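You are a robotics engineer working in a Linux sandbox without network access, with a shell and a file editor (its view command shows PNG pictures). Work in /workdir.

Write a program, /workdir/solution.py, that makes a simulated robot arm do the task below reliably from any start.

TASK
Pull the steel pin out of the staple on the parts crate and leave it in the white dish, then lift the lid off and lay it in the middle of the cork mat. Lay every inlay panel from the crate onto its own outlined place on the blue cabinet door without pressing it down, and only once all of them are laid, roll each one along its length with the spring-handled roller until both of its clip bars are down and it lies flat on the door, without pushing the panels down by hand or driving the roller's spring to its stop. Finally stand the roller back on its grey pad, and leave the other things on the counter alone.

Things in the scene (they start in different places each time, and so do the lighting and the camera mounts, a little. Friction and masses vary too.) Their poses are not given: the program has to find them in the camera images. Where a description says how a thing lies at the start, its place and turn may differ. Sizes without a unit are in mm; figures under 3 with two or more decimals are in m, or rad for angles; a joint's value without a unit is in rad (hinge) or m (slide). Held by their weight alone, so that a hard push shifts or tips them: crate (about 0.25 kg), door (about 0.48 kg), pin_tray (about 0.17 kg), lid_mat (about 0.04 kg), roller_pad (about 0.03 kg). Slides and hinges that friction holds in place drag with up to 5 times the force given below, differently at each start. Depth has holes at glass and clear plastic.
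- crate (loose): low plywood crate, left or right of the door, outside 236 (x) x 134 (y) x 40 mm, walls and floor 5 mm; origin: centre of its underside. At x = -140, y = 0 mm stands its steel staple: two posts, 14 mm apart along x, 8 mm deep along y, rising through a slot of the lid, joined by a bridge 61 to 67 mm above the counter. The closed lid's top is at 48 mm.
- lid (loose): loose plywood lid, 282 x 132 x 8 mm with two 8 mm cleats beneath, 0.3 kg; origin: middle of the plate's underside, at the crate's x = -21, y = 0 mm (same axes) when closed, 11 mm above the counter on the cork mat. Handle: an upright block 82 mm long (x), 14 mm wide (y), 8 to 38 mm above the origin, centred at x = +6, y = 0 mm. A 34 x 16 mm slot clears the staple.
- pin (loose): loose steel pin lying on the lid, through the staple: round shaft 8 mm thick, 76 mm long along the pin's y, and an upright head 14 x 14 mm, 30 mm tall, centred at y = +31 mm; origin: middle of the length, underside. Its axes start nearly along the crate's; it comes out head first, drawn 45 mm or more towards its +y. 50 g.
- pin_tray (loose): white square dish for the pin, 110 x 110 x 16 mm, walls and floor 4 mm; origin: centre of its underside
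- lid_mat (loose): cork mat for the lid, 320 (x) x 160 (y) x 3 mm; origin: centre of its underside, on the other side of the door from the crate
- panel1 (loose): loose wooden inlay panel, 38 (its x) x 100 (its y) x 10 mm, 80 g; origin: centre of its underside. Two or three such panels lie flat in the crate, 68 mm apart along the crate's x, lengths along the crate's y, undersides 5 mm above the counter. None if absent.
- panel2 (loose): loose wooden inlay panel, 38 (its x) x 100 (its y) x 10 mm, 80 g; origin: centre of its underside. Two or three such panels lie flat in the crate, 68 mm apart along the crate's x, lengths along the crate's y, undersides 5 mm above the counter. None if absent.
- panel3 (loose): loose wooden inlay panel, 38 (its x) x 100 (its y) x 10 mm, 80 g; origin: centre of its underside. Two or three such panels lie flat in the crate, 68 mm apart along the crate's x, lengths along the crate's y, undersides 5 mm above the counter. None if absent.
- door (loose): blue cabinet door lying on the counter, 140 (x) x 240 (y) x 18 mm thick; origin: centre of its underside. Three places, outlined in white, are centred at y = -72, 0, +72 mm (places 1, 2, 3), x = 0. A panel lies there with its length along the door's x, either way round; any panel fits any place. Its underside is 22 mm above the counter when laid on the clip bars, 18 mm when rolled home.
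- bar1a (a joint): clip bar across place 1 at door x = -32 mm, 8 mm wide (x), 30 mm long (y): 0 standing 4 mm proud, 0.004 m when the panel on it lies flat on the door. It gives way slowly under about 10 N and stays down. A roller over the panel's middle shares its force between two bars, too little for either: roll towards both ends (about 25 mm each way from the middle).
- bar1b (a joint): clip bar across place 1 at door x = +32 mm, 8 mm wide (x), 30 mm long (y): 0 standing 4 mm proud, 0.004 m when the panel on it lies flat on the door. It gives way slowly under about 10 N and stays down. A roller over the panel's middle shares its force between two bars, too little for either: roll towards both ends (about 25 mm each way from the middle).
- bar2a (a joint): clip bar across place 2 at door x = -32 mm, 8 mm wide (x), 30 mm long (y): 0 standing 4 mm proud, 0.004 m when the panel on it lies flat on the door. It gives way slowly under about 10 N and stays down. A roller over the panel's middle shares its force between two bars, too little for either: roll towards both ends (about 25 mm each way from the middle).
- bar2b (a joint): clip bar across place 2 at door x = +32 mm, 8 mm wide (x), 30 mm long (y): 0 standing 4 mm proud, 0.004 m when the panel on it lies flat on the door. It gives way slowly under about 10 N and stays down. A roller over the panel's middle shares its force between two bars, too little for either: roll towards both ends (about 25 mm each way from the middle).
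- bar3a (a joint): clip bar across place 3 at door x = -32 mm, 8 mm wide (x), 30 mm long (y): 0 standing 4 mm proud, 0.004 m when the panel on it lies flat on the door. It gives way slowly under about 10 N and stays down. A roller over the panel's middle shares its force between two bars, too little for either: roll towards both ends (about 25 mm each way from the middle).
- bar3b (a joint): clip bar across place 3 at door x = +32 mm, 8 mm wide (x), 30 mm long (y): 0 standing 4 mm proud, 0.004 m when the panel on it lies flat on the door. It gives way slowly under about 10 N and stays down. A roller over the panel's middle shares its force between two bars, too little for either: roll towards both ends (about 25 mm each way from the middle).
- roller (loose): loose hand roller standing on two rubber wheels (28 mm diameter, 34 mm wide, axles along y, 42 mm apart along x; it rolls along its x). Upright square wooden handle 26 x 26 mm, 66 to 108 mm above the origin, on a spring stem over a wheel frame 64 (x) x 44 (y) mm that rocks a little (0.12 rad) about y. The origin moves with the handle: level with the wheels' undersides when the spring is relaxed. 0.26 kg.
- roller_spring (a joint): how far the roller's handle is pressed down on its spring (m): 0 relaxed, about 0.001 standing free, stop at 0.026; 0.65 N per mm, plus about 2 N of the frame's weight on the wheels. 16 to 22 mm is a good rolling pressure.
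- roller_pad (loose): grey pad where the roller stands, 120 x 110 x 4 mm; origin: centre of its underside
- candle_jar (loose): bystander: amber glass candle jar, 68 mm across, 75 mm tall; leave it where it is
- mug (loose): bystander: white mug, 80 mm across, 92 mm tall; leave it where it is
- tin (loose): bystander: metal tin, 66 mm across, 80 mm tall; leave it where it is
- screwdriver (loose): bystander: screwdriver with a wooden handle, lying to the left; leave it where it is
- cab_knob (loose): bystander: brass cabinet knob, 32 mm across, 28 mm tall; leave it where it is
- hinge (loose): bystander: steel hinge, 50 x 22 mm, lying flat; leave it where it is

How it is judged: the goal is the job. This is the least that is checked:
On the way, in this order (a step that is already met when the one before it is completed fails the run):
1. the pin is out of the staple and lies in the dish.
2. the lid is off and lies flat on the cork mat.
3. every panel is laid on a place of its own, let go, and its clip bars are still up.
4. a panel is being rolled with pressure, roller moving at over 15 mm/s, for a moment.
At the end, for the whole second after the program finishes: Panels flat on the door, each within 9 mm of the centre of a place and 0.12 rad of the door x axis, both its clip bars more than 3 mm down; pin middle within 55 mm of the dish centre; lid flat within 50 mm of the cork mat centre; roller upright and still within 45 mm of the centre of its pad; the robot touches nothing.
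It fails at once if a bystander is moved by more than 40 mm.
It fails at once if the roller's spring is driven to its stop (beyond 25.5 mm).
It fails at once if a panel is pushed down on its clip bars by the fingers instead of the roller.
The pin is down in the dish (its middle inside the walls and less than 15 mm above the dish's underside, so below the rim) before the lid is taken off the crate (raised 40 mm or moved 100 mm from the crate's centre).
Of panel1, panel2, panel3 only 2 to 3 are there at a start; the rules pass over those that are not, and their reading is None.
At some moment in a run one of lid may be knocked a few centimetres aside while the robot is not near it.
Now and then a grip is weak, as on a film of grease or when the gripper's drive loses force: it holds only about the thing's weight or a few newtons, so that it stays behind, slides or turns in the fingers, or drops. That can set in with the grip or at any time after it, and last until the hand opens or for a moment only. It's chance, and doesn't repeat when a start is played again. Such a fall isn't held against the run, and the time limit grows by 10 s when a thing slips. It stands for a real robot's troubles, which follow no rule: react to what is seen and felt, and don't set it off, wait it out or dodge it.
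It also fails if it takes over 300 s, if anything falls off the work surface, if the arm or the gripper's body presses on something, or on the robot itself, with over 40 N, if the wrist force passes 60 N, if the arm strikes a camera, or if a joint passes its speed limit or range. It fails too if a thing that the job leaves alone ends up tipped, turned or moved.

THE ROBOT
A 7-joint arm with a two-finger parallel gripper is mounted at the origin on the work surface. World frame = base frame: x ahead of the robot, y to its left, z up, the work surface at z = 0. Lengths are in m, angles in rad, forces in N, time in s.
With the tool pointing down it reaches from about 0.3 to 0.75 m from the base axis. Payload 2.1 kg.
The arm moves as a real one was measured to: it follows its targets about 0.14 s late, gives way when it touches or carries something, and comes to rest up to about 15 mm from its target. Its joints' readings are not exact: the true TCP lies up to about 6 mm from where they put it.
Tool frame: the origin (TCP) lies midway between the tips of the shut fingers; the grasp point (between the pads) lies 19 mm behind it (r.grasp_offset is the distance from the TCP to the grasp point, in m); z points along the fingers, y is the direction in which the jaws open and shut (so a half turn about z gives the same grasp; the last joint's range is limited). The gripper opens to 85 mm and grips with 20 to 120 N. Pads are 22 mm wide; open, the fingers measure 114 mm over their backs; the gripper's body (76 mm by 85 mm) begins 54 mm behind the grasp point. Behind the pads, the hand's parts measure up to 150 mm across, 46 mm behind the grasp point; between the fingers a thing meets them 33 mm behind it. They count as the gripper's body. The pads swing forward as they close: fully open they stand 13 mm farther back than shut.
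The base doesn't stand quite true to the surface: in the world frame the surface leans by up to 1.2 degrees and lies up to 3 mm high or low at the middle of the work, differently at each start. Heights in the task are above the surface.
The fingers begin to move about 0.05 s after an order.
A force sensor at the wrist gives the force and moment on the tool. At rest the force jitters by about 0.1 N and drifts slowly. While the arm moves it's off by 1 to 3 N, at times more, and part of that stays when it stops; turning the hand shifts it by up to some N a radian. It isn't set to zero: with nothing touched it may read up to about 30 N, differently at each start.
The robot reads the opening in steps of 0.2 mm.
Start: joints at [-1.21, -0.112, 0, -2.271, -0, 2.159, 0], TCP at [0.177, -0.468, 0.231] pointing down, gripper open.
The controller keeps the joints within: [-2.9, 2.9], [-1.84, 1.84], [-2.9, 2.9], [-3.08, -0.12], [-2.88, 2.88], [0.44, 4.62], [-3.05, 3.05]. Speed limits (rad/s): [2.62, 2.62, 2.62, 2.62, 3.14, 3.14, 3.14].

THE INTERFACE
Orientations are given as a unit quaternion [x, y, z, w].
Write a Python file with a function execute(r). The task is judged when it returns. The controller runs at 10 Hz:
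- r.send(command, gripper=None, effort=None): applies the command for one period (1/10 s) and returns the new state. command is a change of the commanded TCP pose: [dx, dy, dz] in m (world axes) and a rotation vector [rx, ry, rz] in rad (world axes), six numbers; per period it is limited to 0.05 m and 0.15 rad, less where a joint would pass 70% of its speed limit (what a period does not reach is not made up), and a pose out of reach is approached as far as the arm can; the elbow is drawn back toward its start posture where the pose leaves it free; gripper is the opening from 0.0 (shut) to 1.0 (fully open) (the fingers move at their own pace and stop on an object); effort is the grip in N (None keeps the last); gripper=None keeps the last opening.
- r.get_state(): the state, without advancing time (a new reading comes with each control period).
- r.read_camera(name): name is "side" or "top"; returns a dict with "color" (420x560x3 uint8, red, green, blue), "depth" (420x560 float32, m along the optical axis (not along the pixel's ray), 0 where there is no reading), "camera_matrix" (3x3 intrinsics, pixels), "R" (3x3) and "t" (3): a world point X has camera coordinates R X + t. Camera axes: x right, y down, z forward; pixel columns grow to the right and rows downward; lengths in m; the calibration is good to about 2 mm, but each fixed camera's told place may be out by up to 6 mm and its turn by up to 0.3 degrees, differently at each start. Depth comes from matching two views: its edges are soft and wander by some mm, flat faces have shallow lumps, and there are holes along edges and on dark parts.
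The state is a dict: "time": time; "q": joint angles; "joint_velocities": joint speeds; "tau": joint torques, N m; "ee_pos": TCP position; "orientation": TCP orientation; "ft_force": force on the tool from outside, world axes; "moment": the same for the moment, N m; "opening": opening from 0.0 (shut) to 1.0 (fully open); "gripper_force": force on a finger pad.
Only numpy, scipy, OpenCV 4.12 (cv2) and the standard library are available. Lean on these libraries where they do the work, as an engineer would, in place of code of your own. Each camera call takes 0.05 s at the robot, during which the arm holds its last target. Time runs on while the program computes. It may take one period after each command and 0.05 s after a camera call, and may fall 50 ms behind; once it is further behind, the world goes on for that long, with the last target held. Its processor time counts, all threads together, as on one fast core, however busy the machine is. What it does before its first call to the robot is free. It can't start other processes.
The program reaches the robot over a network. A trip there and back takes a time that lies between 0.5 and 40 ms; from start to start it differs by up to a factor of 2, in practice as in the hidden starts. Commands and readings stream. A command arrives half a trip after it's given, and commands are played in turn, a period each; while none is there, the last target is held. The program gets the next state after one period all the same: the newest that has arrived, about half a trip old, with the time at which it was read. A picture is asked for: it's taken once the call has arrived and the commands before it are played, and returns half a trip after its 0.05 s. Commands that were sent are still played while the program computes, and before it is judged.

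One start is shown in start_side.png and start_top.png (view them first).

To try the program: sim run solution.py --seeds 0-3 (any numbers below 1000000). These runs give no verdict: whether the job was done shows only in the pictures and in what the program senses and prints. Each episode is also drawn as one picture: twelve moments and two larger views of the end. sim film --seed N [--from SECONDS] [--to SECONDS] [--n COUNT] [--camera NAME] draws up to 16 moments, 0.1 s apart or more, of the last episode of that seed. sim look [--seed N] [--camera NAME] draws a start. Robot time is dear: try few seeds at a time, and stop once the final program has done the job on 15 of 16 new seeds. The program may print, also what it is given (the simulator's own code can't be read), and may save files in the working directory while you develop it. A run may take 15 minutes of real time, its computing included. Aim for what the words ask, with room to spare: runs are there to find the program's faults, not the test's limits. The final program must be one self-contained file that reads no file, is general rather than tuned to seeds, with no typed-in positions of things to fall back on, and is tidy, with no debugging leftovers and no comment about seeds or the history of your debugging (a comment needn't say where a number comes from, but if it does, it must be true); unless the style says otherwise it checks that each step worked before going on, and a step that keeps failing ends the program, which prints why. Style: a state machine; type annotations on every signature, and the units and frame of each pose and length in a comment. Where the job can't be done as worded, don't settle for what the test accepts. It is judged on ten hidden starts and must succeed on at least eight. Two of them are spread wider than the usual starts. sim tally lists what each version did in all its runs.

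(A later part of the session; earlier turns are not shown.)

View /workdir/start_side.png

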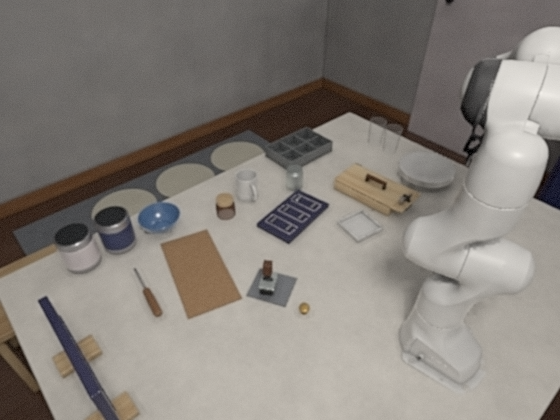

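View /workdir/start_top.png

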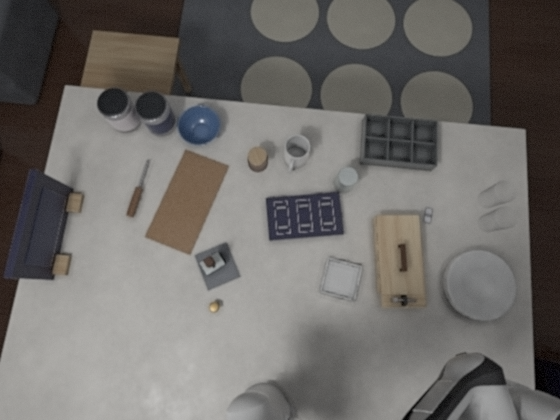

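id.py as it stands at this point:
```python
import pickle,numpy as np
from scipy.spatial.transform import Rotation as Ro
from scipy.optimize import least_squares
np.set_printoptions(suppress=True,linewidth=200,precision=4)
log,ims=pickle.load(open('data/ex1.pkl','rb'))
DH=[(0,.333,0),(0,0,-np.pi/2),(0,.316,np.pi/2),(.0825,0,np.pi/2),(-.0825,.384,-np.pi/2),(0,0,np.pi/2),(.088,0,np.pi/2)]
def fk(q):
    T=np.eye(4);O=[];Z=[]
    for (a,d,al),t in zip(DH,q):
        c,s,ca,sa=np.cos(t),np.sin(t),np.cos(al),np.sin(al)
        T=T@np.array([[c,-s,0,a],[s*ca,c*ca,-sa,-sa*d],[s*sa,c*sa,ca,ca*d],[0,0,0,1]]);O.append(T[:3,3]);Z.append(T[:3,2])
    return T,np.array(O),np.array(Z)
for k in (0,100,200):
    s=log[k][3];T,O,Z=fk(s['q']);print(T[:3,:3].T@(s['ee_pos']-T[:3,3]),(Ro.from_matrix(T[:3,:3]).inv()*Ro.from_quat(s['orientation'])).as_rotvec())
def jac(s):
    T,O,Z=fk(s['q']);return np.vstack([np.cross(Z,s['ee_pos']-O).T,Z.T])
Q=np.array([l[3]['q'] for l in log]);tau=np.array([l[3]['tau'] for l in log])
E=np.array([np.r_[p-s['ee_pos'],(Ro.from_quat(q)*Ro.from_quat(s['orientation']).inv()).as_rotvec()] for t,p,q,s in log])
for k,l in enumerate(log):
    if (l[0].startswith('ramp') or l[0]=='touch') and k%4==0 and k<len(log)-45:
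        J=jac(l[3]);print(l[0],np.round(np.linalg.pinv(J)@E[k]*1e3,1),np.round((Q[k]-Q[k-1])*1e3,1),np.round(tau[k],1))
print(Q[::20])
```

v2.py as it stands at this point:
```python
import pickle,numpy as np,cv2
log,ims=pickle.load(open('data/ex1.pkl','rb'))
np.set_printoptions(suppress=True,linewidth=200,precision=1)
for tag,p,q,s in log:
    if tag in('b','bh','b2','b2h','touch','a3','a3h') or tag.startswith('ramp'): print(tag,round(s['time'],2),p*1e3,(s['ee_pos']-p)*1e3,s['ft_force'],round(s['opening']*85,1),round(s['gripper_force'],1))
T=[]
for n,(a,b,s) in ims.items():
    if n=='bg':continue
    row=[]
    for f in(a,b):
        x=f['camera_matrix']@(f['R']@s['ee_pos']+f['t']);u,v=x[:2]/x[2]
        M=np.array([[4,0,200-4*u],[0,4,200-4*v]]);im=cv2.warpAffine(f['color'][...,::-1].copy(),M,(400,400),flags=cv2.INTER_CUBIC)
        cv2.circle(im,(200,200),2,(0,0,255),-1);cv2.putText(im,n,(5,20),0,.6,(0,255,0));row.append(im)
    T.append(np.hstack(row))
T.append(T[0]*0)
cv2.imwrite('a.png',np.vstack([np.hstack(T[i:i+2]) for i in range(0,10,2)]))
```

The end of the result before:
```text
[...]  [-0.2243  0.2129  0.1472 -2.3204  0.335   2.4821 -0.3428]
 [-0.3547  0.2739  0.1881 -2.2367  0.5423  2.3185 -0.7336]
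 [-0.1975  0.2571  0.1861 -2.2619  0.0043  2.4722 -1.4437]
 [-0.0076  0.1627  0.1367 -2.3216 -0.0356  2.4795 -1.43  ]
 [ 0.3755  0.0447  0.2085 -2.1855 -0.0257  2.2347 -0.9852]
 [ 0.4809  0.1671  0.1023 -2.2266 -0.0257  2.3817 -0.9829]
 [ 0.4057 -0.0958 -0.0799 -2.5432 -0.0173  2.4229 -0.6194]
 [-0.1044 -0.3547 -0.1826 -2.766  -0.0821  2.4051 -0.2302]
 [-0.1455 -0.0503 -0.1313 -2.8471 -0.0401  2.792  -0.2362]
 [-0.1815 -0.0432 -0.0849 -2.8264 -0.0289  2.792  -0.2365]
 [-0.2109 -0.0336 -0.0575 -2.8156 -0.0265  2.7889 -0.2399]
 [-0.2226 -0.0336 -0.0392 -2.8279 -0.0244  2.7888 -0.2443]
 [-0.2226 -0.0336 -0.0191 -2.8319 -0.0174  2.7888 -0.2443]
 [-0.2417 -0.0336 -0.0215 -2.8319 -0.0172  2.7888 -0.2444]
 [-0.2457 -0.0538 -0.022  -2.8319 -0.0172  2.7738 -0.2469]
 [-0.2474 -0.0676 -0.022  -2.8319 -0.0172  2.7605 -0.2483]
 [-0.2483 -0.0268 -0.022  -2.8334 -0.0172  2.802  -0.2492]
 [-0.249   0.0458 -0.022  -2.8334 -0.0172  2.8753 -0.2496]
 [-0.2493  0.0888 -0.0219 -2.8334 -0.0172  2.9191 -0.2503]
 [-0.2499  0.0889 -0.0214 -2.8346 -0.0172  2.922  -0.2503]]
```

```bash
cd /workdir; cat >> id.py <<'E'
print('----')
Kq=np.diag([40,30,50,25,35,25,10.]);Kx=np.diag([400,400,400,15,15,15.])
V=np.gradient(Q,axis=0)*10
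T=[]
for k,l in enumerate(log):
    J=jac(l[3]);T.append((J.T@Kx@J+Kq)@np.linalg.pinv(J)@E[k])
T=np.array(T);n=len(log)-50
for i in range(7):
    m=(abs(V[:n,i])>.004)&(abs(V[:n]).max(1)<.12)
    A=np.c_[np.sign(V[:n,i]),np.ones(n),V[:n,i]][m];c=np.linalg.lstsq(A,T[:n,i][m],rcond=None)[0]
    m2=(abs(V[:n,i])>.004);A2=np.c_[np.sign(V[:n,i]),np.ones(n),V[:n,i]][m2];c2=np.linalg.lstsq(A2,T[:n,i][m2],rcond=None)[0]
    print(i+1,m.sum(),c,np.std(A@c-T[:n,i][m]).round(2),c2)
E
python3 id.py | sed -n '/----/,$p'
```

```text
----
1 185 [ 0.1545 -0.2283  7.7368] 0.87 [-0.3153 -0.1426 24.6396]
2 106 [ 1.4193 -0.9008  6.7703] 0.89 [ 1.1832 -0.5324 11.0317]
3 196 [-0.5745  0.1926 17.0932] 0.84 [-1.2406  0.8543 51.9489]
4 71 [ 1.2708 -0.0112 13.8906] 0.39 [ 1.1705  0.0344 14.9235]
5 53 [ 0.8172 -0.0946 10.4834] 0.2 [ 1.1322 -0.1609  5.3029]
6 87 [ 0.3781 -0.0042  2.2209] 0.3 [ 0.3751 -0.2279  2.0059]
7 45 [ 0.3307 -0.0077  3.8644] 0.15 [ 0.8579 -0.0602  1.2692]
```

```bash
cd /workdir; cat > v3.py <<'E'
import pickle,numpy as np,cv2
pin=[(120,410),(1495-840,383),(120,995-560),(1460-840,968-560),(122,358),(1435-840,357),(215,918-560),(1445-840,947-560)]
rol=[(518,280),(1307-840,357),(335,905-560),(1165-840,915-560),(278,357),(1322-840,328),(513,910-560),(1185-840,912-560)]
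rows=[]
for L in(pin,rol):
  A=[];B=[]
  for i in range(8):
    d=pickle.load(open(f'data/s{i}.pkl','rb'))
    c=np.mean([f['color'] for f in d['top']],0).astype(np.float32)
    u,v=L[i][0]//2+80,L[i][1]//2+80
    c=c[v-20:v+20,u-20:u+20]
    A.append(cv2.resize(np.clip(c[...,::-1]*1.2,0,255).astype(np.uint8),None,fx=10,fy=10,interpolation=cv2.INTER_CUBIC))
    ch=(c[...,0]-c[...,2])/c.sum(-1)
    B.append(cv2.resize(cv2.cvtColor(np.clip(ch*1000+50,0,255).astype(np.uint8),cv2.COLOR_GRAY2BGR),None,fx=10,fy=10,interpolation=cv2.INTER_CUBIC))
  rows.append(np.vstack([np.hstack(A[:4]),np.hstack(B[:4]),np.hstack(A[4:]),np.hstack(B[4:])]))
cv2.imwrite('a.png',rows[0]);cv2.imwrite('b.png',rows[1])
E
python3 v3.py
```

View /workdir/a.png

View /workdir/b.png

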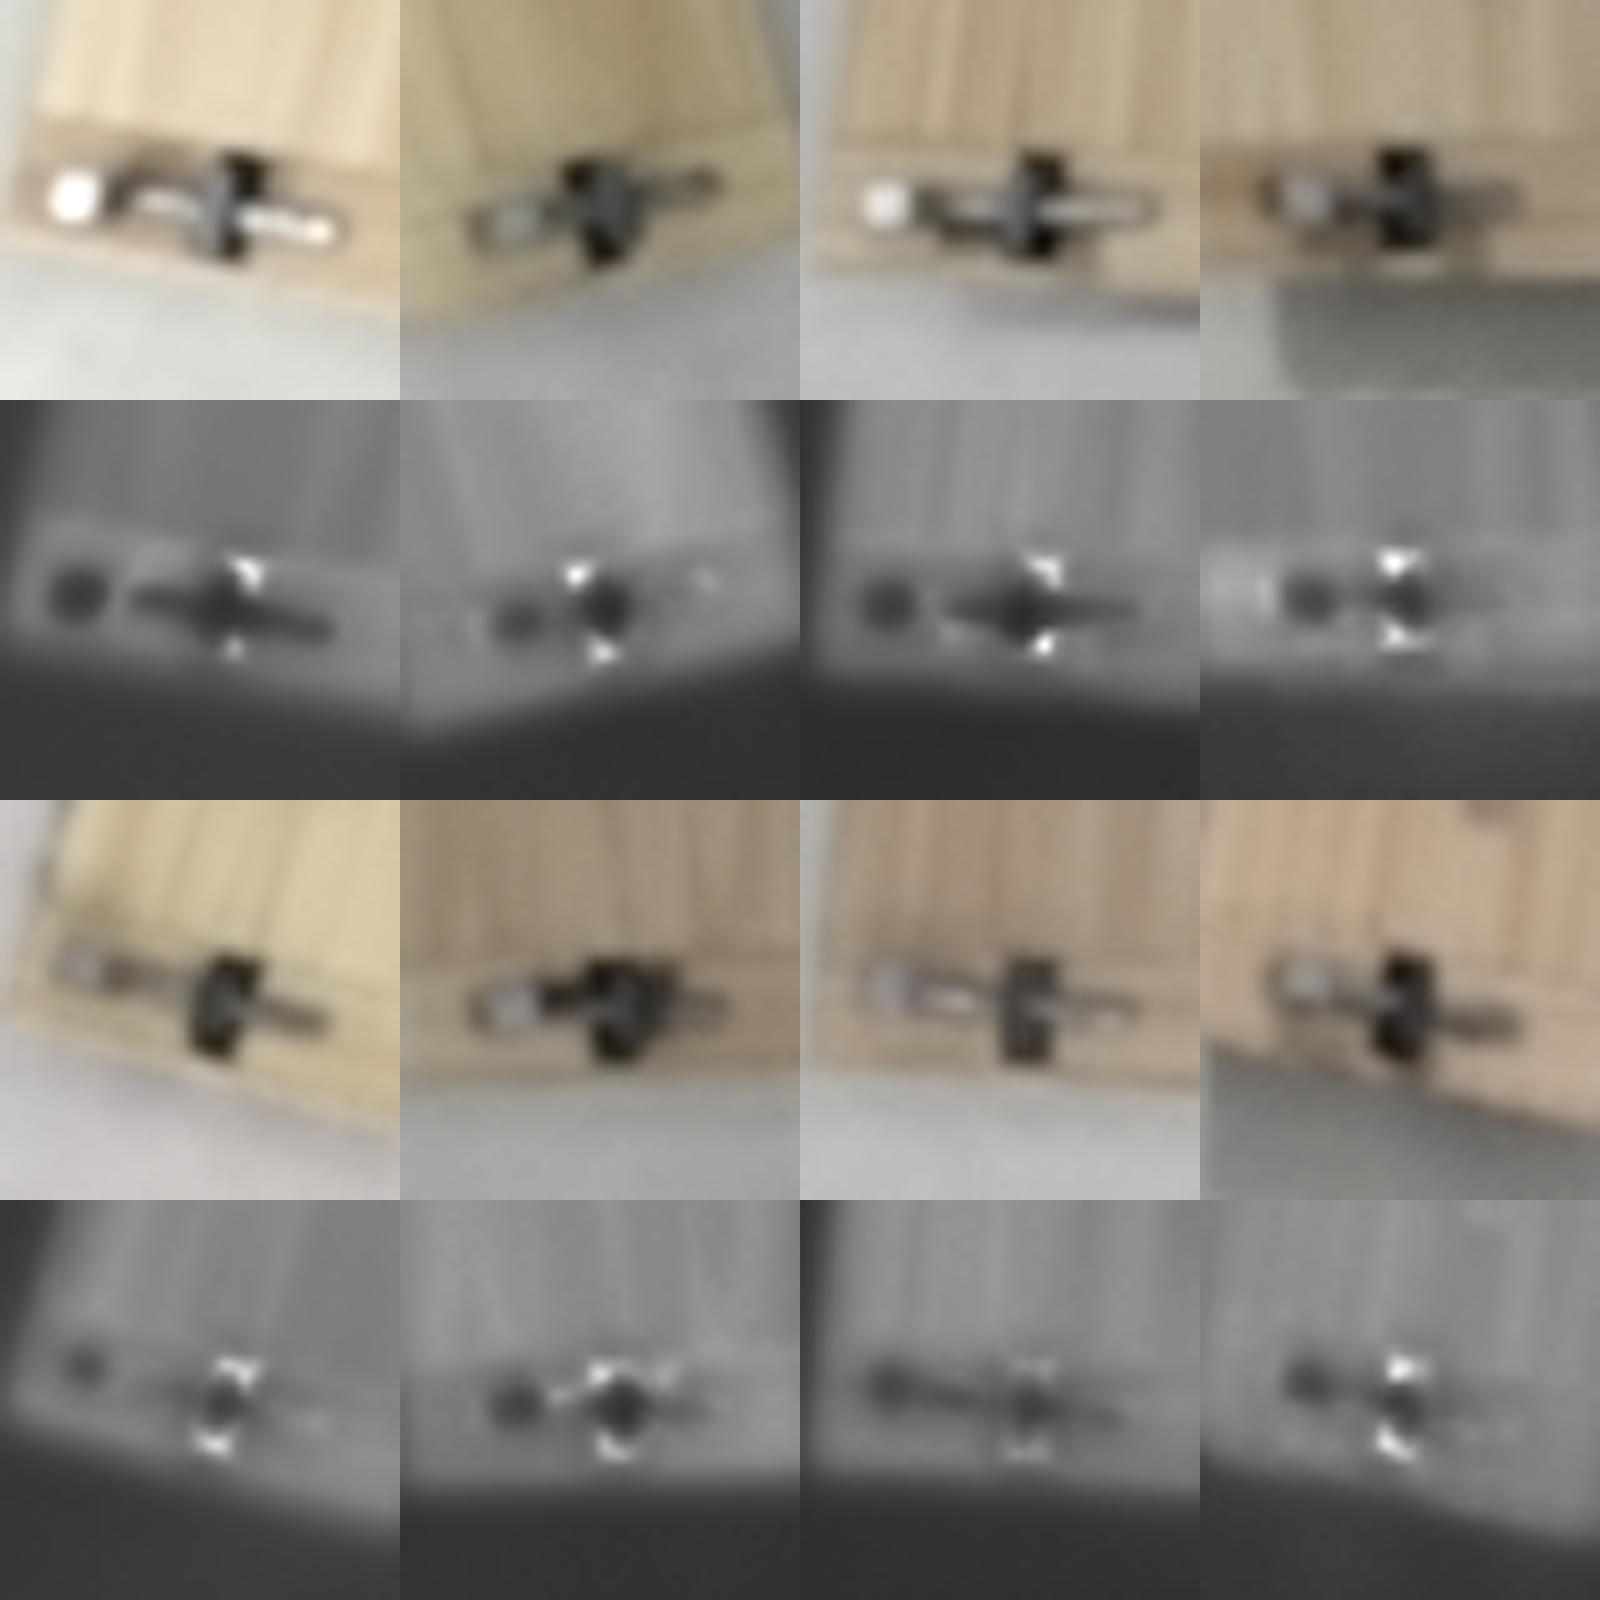

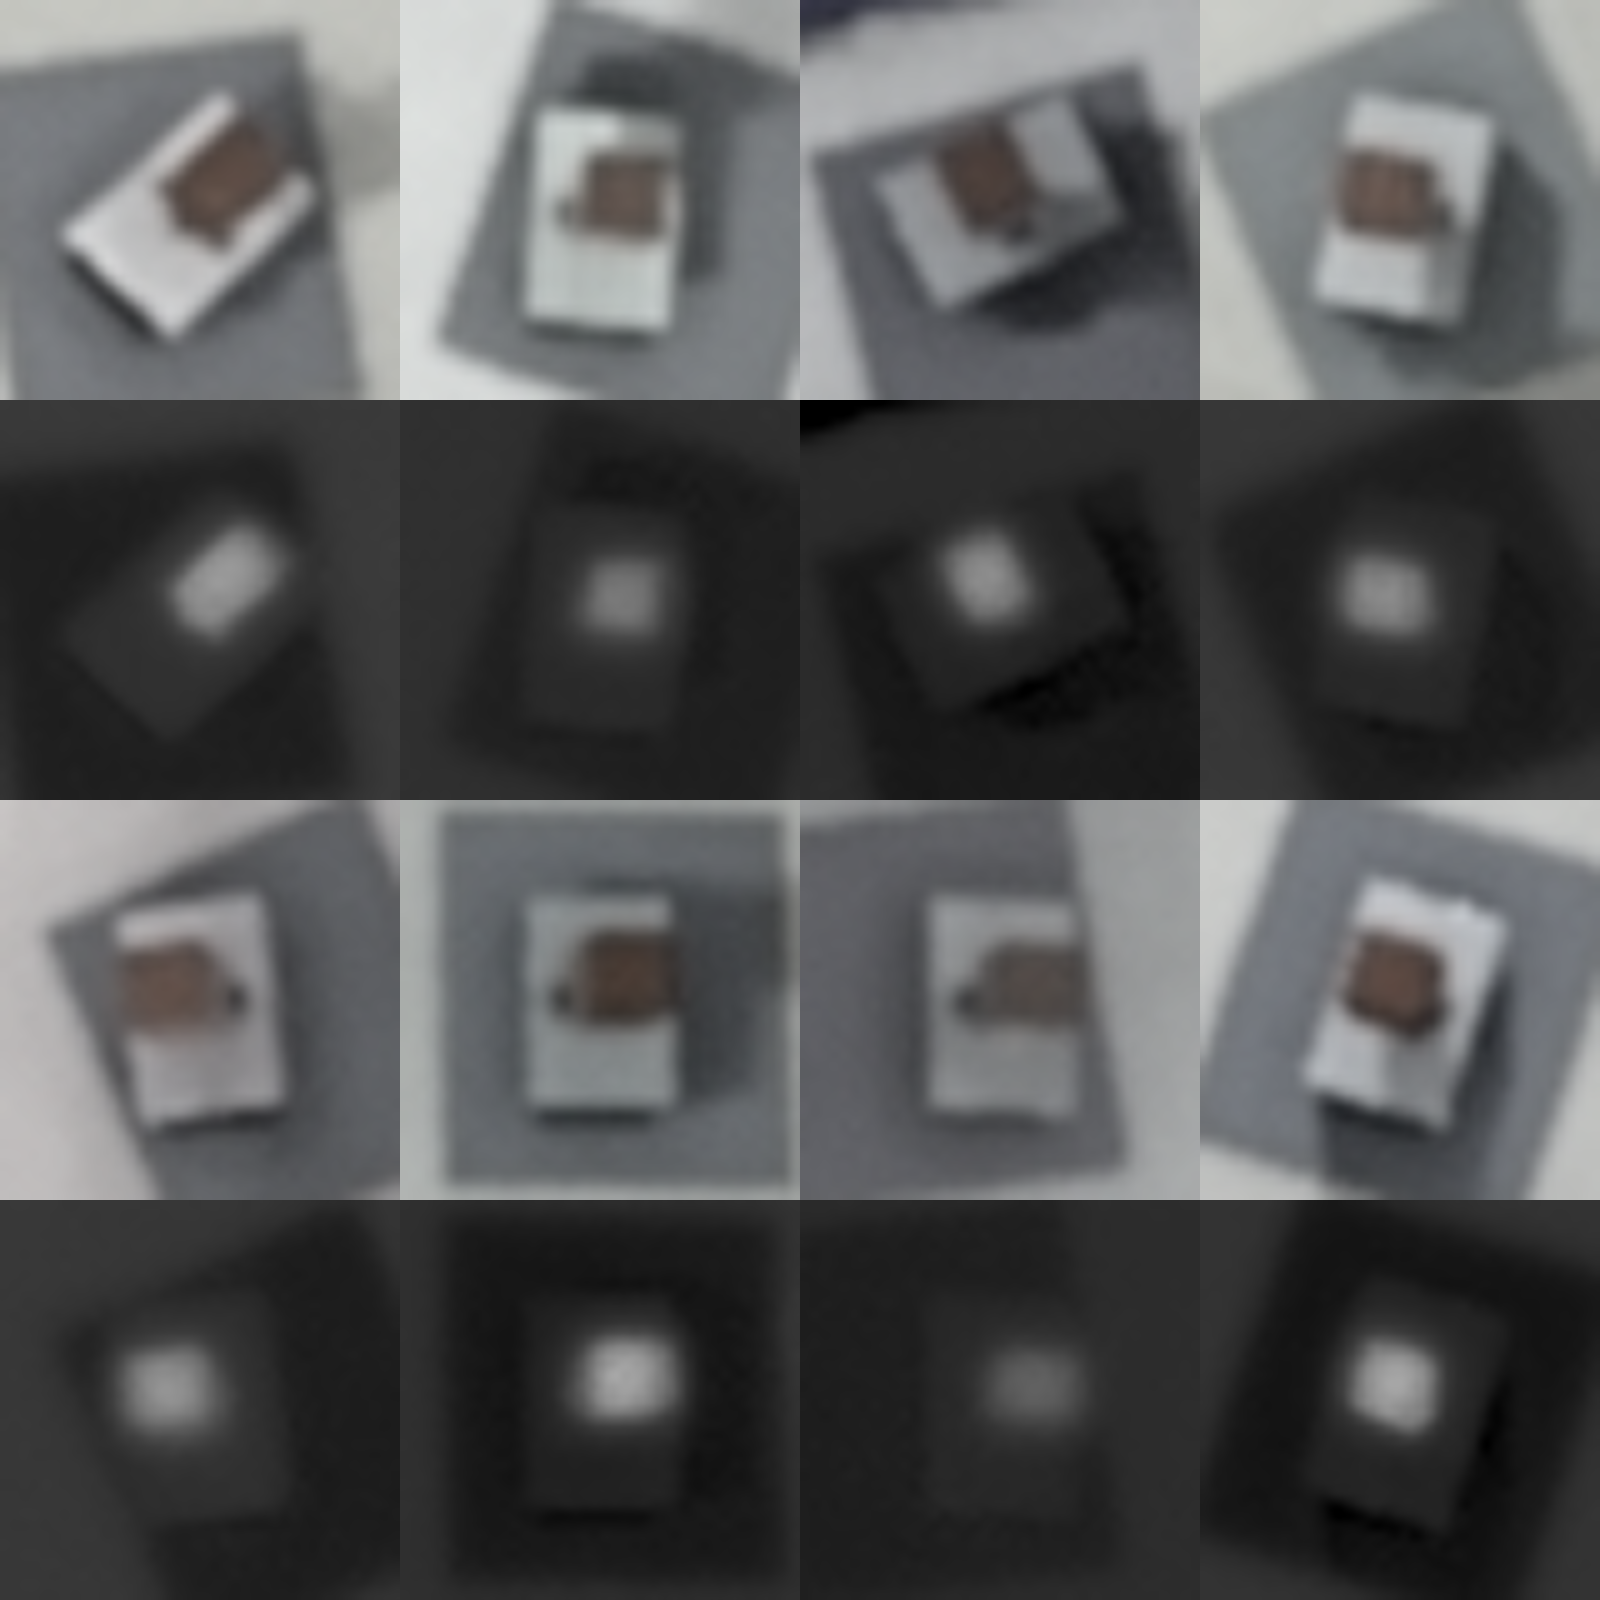

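```bash
cd /workdir; cat > v4.py <<'E'
import pickle,numpy as np,cv2
from scipy.spatial.transform import Rotation as Ro
from scipy.ndimage import map_coordinates as mc
from scipy.optimize import minimize
np.set_printoptions(suppress=True,linewidth=200,precision=1)
def cap(f,s,L=.36):
    K,R,t=f['camera_matrix'],f['R'],f['t'];T=Ro.from_quat(s['orientation']).as_matrix()
    g=cv2.GaussianBlur(f['color'].astype(np.float32).mean(2),(0,0),.7)
    c=s['ee_pos']-L*T[:,2]
    pr=lambda P:((P@R.T+t)@K.T)[...,:2]/((P@R.T+t)[...,2:])
    a=np.linspace(0,2*np.pi,72,endpoint=False);u=np.cos(a)[:,None]*T[:,0]+np.sin(a)[:,None]*T[:,1]
    def cost(x):
        cc=c+np.r_[x[:2],0]*1e-3
        o=pr(cc+u*(x[2]+1.5)*1e-3);i=pr(cc+u*(x[2]-1.5)*1e-3)
        return -(mc(g,o.T[::-1],order=1)-mc(g,i.T[::-1],order=1)).mean()
    b=min(([x,y,r] for x in range(-12,13,3) for y in range(-12,13,3) for r in (27,30,33)),key=cost)
    m=minimize(cost,b,method='Nelder-Mead')
    px=pr(c+np.r_[m.x[:2],0]*1e-3);v,uu=np.mgrid[:420,:560];k=(np.hypot(uu-px[0],v-px[1])<9)&(f['depth']>0)
    d=f['depth'][k];P=(np.c_[(uu[k]-K[0,2])/K[0,0]*d,(v[k]-K[1,2])/K[1,1]*d,d]-t)@R
    return m.x,m.fun,k.sum(),np.median((s['ee_pos']-P)@T[:,2])*1e3
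if __name__=='__main__':
  log,ims=pickle.load(open('data/ex1.pkl','rb'))
  for n in('a_open','a_shut','b_shut','b_open','c_open','c_shut','d_shut'): print(n,cap(ims[n][0],ims[n][2]))
E
python3 v4.py
cat > arm.py <<'E'
import numpy as np, pickle, cv2
from scipy.spatial.transform import Rotation
DH=[(0,.333,0),(0,0,-np.pi/2),(0,.316,np.pi/2),(.0825,0,np.pi/2),(-.0825,.384,-np.pi/2),(0,0,np.pi/2),(.088,0,np.pi/2)]
KQ=np.diag([40,30,50,25,35,25,10.]);KX=np.diag([400,400,400,15,15,15.]);FR=np.array([.5,1.2,.5,1.2,.7,.38,.33])
def jac(q,tcp):
    T=np.eye(4);O=[];Z=[]
    for (a,d,al),t in zip(DH,q):
        c,s,ca,sa=np.cos(t),np.sin(t),np.cos(al),np.sin(al)
        T=T@np.array([[c,-s,0,a],[s*ca,c*ca,-sa,-sa*d],[s*sa,c*sa,ca,ca*d],[0,0,0,1]]);O.append(T[:3,3]);Z.append(T[:3,2])
    return np.vstack([np.cross(Z,tcp-np.array(O)).T,np.array(Z).T])
def ori(yaw): return Rotation.from_euler('z',yaw)*Rotation.from_euler('x',np.pi)
def diff(a,b): return np.r_[a[0]-b[0],(a[1]*b[1].inv()).as_rotvec()]
class Arm:
    def __init__(s,r):
        s.r=r;s.s=r.get_state();s.cmd=s.meas();s.hist=[s.cmd]*3;s.I=np.zeros(6);s.sl=np.zeros(7);s.log=[];s.ki=.25;s.fr=.8;s.eps=.004;s.ke=.5
    def meas(s): return s.s['ee_pos'],Rotation.from_quat(s.s['orientation'])
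    def step(s,p,R,g=None,tag=''):
        ref=(p.copy(),R);m=s.meas()
        e=.5*diff(s.hist[-2],m)+.5*diff(s.hist[-3],m);v=diff(ref,s.hist[-1]);s.hist=s.hist[-2:]+[ref]
        J=jac(s.s['q'],m[0]);slow=np.linalg.norm(v[:3])<.008 and np.linalg.norm(v[3:])<.02
        ed=np.sign(e)*np.maximum(abs(e)-np.repeat([.0003,.001],3),0)
        if slow: s.I=np.clip(s.I+s.ki*ed,-np.repeat([.025,.05],3),np.repeat([.025,.05],3))
        s.sl=np.clip(s.sl+np.linalg.pinv(J)@(v+s.ke*ed*slow)/s.eps,-1,1)
        off=s.I+J@np.linalg.solve(J.T@KX@J+KQ,s.fr*FR*s.sl)
        c=(p+off[:3],Rotation.from_rotvec(off[3:])*R)
        s.s=s.r.send(diff(c,s.cmd),g);s.cmd=c;s.log.append((tag,diff(ref,s.meas()),s.I.copy(),s.s,off))
    def mv(s,p,R,g=None,v=.3,hold=12,tag=''):
        p=np.array(p,float);p0,R0=s.hist[-1];rv=(R*R0.inv()).as_rotvec();d=np.linalg.norm(p-p0)
        n=int(max(d/v*15,np.linalg.norm(rv)/1.*15,np.sqrt(6*d/.8)*10))+1
        for i in range(1,n+1):
            u=i/n;u=u*u*(3-2*u);s.step(p0+u*(p-p0),Rotation.from_rotvec(rv*u)*R0,g,tag)
        for i in range(hold): s.step(p,R,g,tag+'h')
        L=s.log[-hold-n:]
        print(tag,'xy',np.round([np.linalg.norm(l[1][:2])*1e3 for l in L[(0 if tag[-1]=='2' else n):]],1).tolist(),'\n    z',np.round([l[1][2]*1e3 for l in L[n:]],1).tolist(),'rot',np.round(L[-1][1][3:]*1e3),'I',np.round(s.I*1e3,1))
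def execute(r):
    a=Arm(r);ims=[]
    bg=[r.read_camera('top') for _ in range(3)]
    def snap(): ims.append((r.read_camera('top'),r.read_camera('side'),r.get_state()))
    for k,(p,y) in enumerate([((.4,-.3),-.5),((.55,-.2),1),((.55,0),0),((.55,.2),1.5),((.4,.3),.3),((.33,0),0)]):
        a.mv([*p,.22],ori(y),0,tag=f'p{k}_');snap()
        a.mv([*p,.14],ori(y),tag=f'p{k}_2',v=.1);snap()
    pickle.dump((a.log,ims,bg),open(f'/workdir/data/ex2_{bg[0]["t"][0]:.5f}.pkl','wb'))
E
sim run arm.py --seeds 1
```

```text
a_open (array([ 0. ,  5.1, 31.5]), np.float64(-45.73997497558594), np.int64(253), np.float64(355.1100453974042))
a_shut (array([ 0. ,  5.4, 31.4]), np.float64(-45.050811767578125), np.int64(254), np.float64(354.6963518485379))
b_shut (array([ 0.1, -0.2, 32. ]), np.float64(-53.0598258972168), np.int64(254), np.float64(354.50902780218917))
b_open (array([ 0. , -0. , 31.9]), np.float64(-53.03590393066406), np.int64(253), np.float64(354.64779089679655))
c_open (array([ 2.8, -4.3, 31.3]), np.float64(-46.01506042480469), np.int64(254), np.float64(355.66315007172045))
c_shut (array([ 2.7, -4.2, 31.3]), np.float64(-44.94001007080078), np.int64(257), np.float64(355.1105833667096))
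d_shut (array([ 1.1,  2.2, 32.7]), np.float64(-50.05482482910156), np.int64(249), np.float64(356.1020619784661))
seed 1: ran (36.2 s, 0.08 s of it while the program computed)
  peaks (forces smoothed over 0.04 s; joint_speed as a share of its limit): {'wrist_N': 1.0, 'joint_speed': 0.4}
  printed:
    p0_ xy [2.8, 1.4, 2.0, 2.0, 2.6, 2.7, 2.5, 2.6, 2.8, 2.6, 2.0, 1.3] 
        z [2.5, 3.1, 3.1, 2.2, 1.6, 1.5, 1.2, 0.6, -0.0, -0.4, -0.5, -0.5] rot [-2.  3. -7.] I [-1.9  0.6  3.8 -0.1 -2.1 -1.1]
    p0_2 xy [0.3, 0.7, 1.8, 2.8, 3.5, 3.9, 4.0, 3.9, 3.9, 3.9, 3.6, 2.9, 2.5, 2.6, 1.9, 0.6, 0.6, 1.0, 1.2, 1.2, 1.1, 1.3, 1.6, 2.0] 
        z [-0.2, 1.9, 1.9, 0.9, 0.1, -0.2, -0.2, -0.2, -0.2, -0.3, -0.4, -0.4] rot [2. 2. 1.] I [-0.8 -2.8  3.5 -8.  -1.4 -4.6]
    p1_ xy [1.0, 1.3, 1.5, 1.0, 0.5, 0.8, 1.1, 1.2, 1.4, 1.7, 2.2, 2.9] 
        z [-0.1, -0.2, -0.0, 0.2, 0.3, 0.3, 0.4, 0.5, 0.5, 0.5, 0.5, 0.4] rot [ 7. -1. -2.] I [-0.7 -1.6  3.6 -3.9 -4.7  3. ]
    p1_2 xy [3.0, 2.8, 2.0, 1.4, 1.5, 1.5, 1.6, 1.8, 2.2, 2.5, 2.5, 2.0, 1.4, 1.7, 1.9, 1.5, 1.2, 1.5, 1.7, 1.8, 2.0, 1.9, 1.7, 1.5] 
        z [0.2, 1.6, 1.6, 1.1, 0.1, -0.7, -0.9, -0.9, -0.9, -0.9, -0.9, -0.9] rot [-1.  3.  5.] I [ 0.2  0.7  3.7  5.2 -4.7 -1.4]
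    p2_ xy [1.3, 0.9, 0.4, 0.8, 1.6, 2.0, 1.7, 1.2, 0.7, 0.7, 0.9, 0.9] 
        z [1.8, 1.2, 1.2, 1.0, 0.4, -0.2, -0.6, -0.7, -0.7, -0.7, -0.6, -0.6] rot [-1. -1.  4.] I [-1.8  1.8  4.5  6.9 -1.3 -5.3]
    p2_2 xy [0.9, 0.6, 0.6, 1.5, 2.1, 2.6, 2.9, 3.3, 3.7, 3.9, 3.7, 3.1, 2.2, 1.9, 1.8, 1.7, 1.2, 1.0, 1.1, 1.0, 0.8, 0.7, 0.7, 0.8] 
        z [0.0, 1.7, 1.8, 1.6, 1.1, 0.4, -0.1, -0.1, -0.1, -0.2, -0.2, -0.2] rot [-1.  0.  3.] I [ 1.3 -2.1  4.9 -4.1 -7.3  6.2]
    p3_ xy [0.8, 1.0, 1.0, 0.7, 0.7, 0.9, 0.9, 0.9, 1.1, 1.7, 2.6, 3.4] 
        z [-1.0, -0.7, -0.2, -0.1, 0.0, 0.1, 0.2, 0.2, 0.3, 0.3, 0.3, 0.5] rot [ 5.  6. -2.] I [-0.2 -1.3  3.9  0.3 -6.3  1.7]
    p3_2 xy [3.5, 3.1, 2.2, 1.7, 1.7, 1.7, 1.6, 1.7, 2.0, 2.2, 2.1, 1.8, 1.4, 1.8, 1.7, 1.0, 1.0, 1.5, 1.7, 1.9, 2.1, 1.9, 1.5, 1.3] 
        z [0.2, 1.7, 1.6, 0.8, -0.1, -0.7, -0.7, -0.7, -0.7, -0.7, -0.7, -0.7] rot [-2.  1.  4.] I [-1.2  1.5  4.2  6.9 -1.6 -7.1]
    p4_ xy [4.0, 2.3, 1.2, 0.6, 0.3, 0.5, 0.7, 0.8, 0.8, 0.8, 0.9, 1.0] 
        z [-0.5, -0.7, -0.3, 0.3, 0.6, 0.6, 0.7, 0.7, 0.7, 0.7, 0.8, 0.8] rot [-0. -3.  6.] I [-4.7  0.5  4.3  5.2  4.7 -3.3]
    p4_2 xy [1.3, 1.3, 1.9, 2.6, 3.2, 3.7, 4.1, 4.4, 4.7, 4.8, 4.4, 3.5, 2.5, 2.3, 2.2, 1.5, 0.5, 0.5, 0.8, 0.9, 1.1, 1.2, 1.3, 1.6] 
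        z [-0.3, 1.8, 2.0, 1.4, 0.6, -0.1, -0.3, -0.3, -0.4, -0.4, -0.5, -0.6] rot [-2.  2. -1.] I [ 1.   0.1  4.4  0.7 -9.4 -2.8]
    p5_ xy [4.6, 1.8, 1.7, 2.8, 3.2, 2.7, 2.0, 2.8, 3.9, 3.2, 1.8, 0.4] 
        z [-2.3, -2.0, -0.8, -0.2, -0.3, -0.1, 0.4, 0.6, 0.6, 0.6, 0.5, 0.4] rot [-2. -5.  2.] I [-0.2 -0.7  2.3 -2.9 -2.9  0.3]
    p5_2 xy [2.2, 1.9, 1.2, 0.3, 1.1, 1.6, 1.6, 1.4, 1.4, 1.4, 1.3, 1.2, 1.5, 1.9, 2.1, 1.9, 1.6, 1.3, 1.0, 0.4, 0.4, 0.9, 1.2, 1.2] 
        z [-0.1, 1.9, 2.4, 2.4, 2.3, 2.3, 2.1, 1.5, 0.9, 0.5, 0.3, 0.2] rot [3. 0. 1.] I [ 1.8 -1.9  4.8  0.9 -8.  -1.8]
seed 1 drawn, picture: /workdir/pics/film_10_1.png
1 run
```

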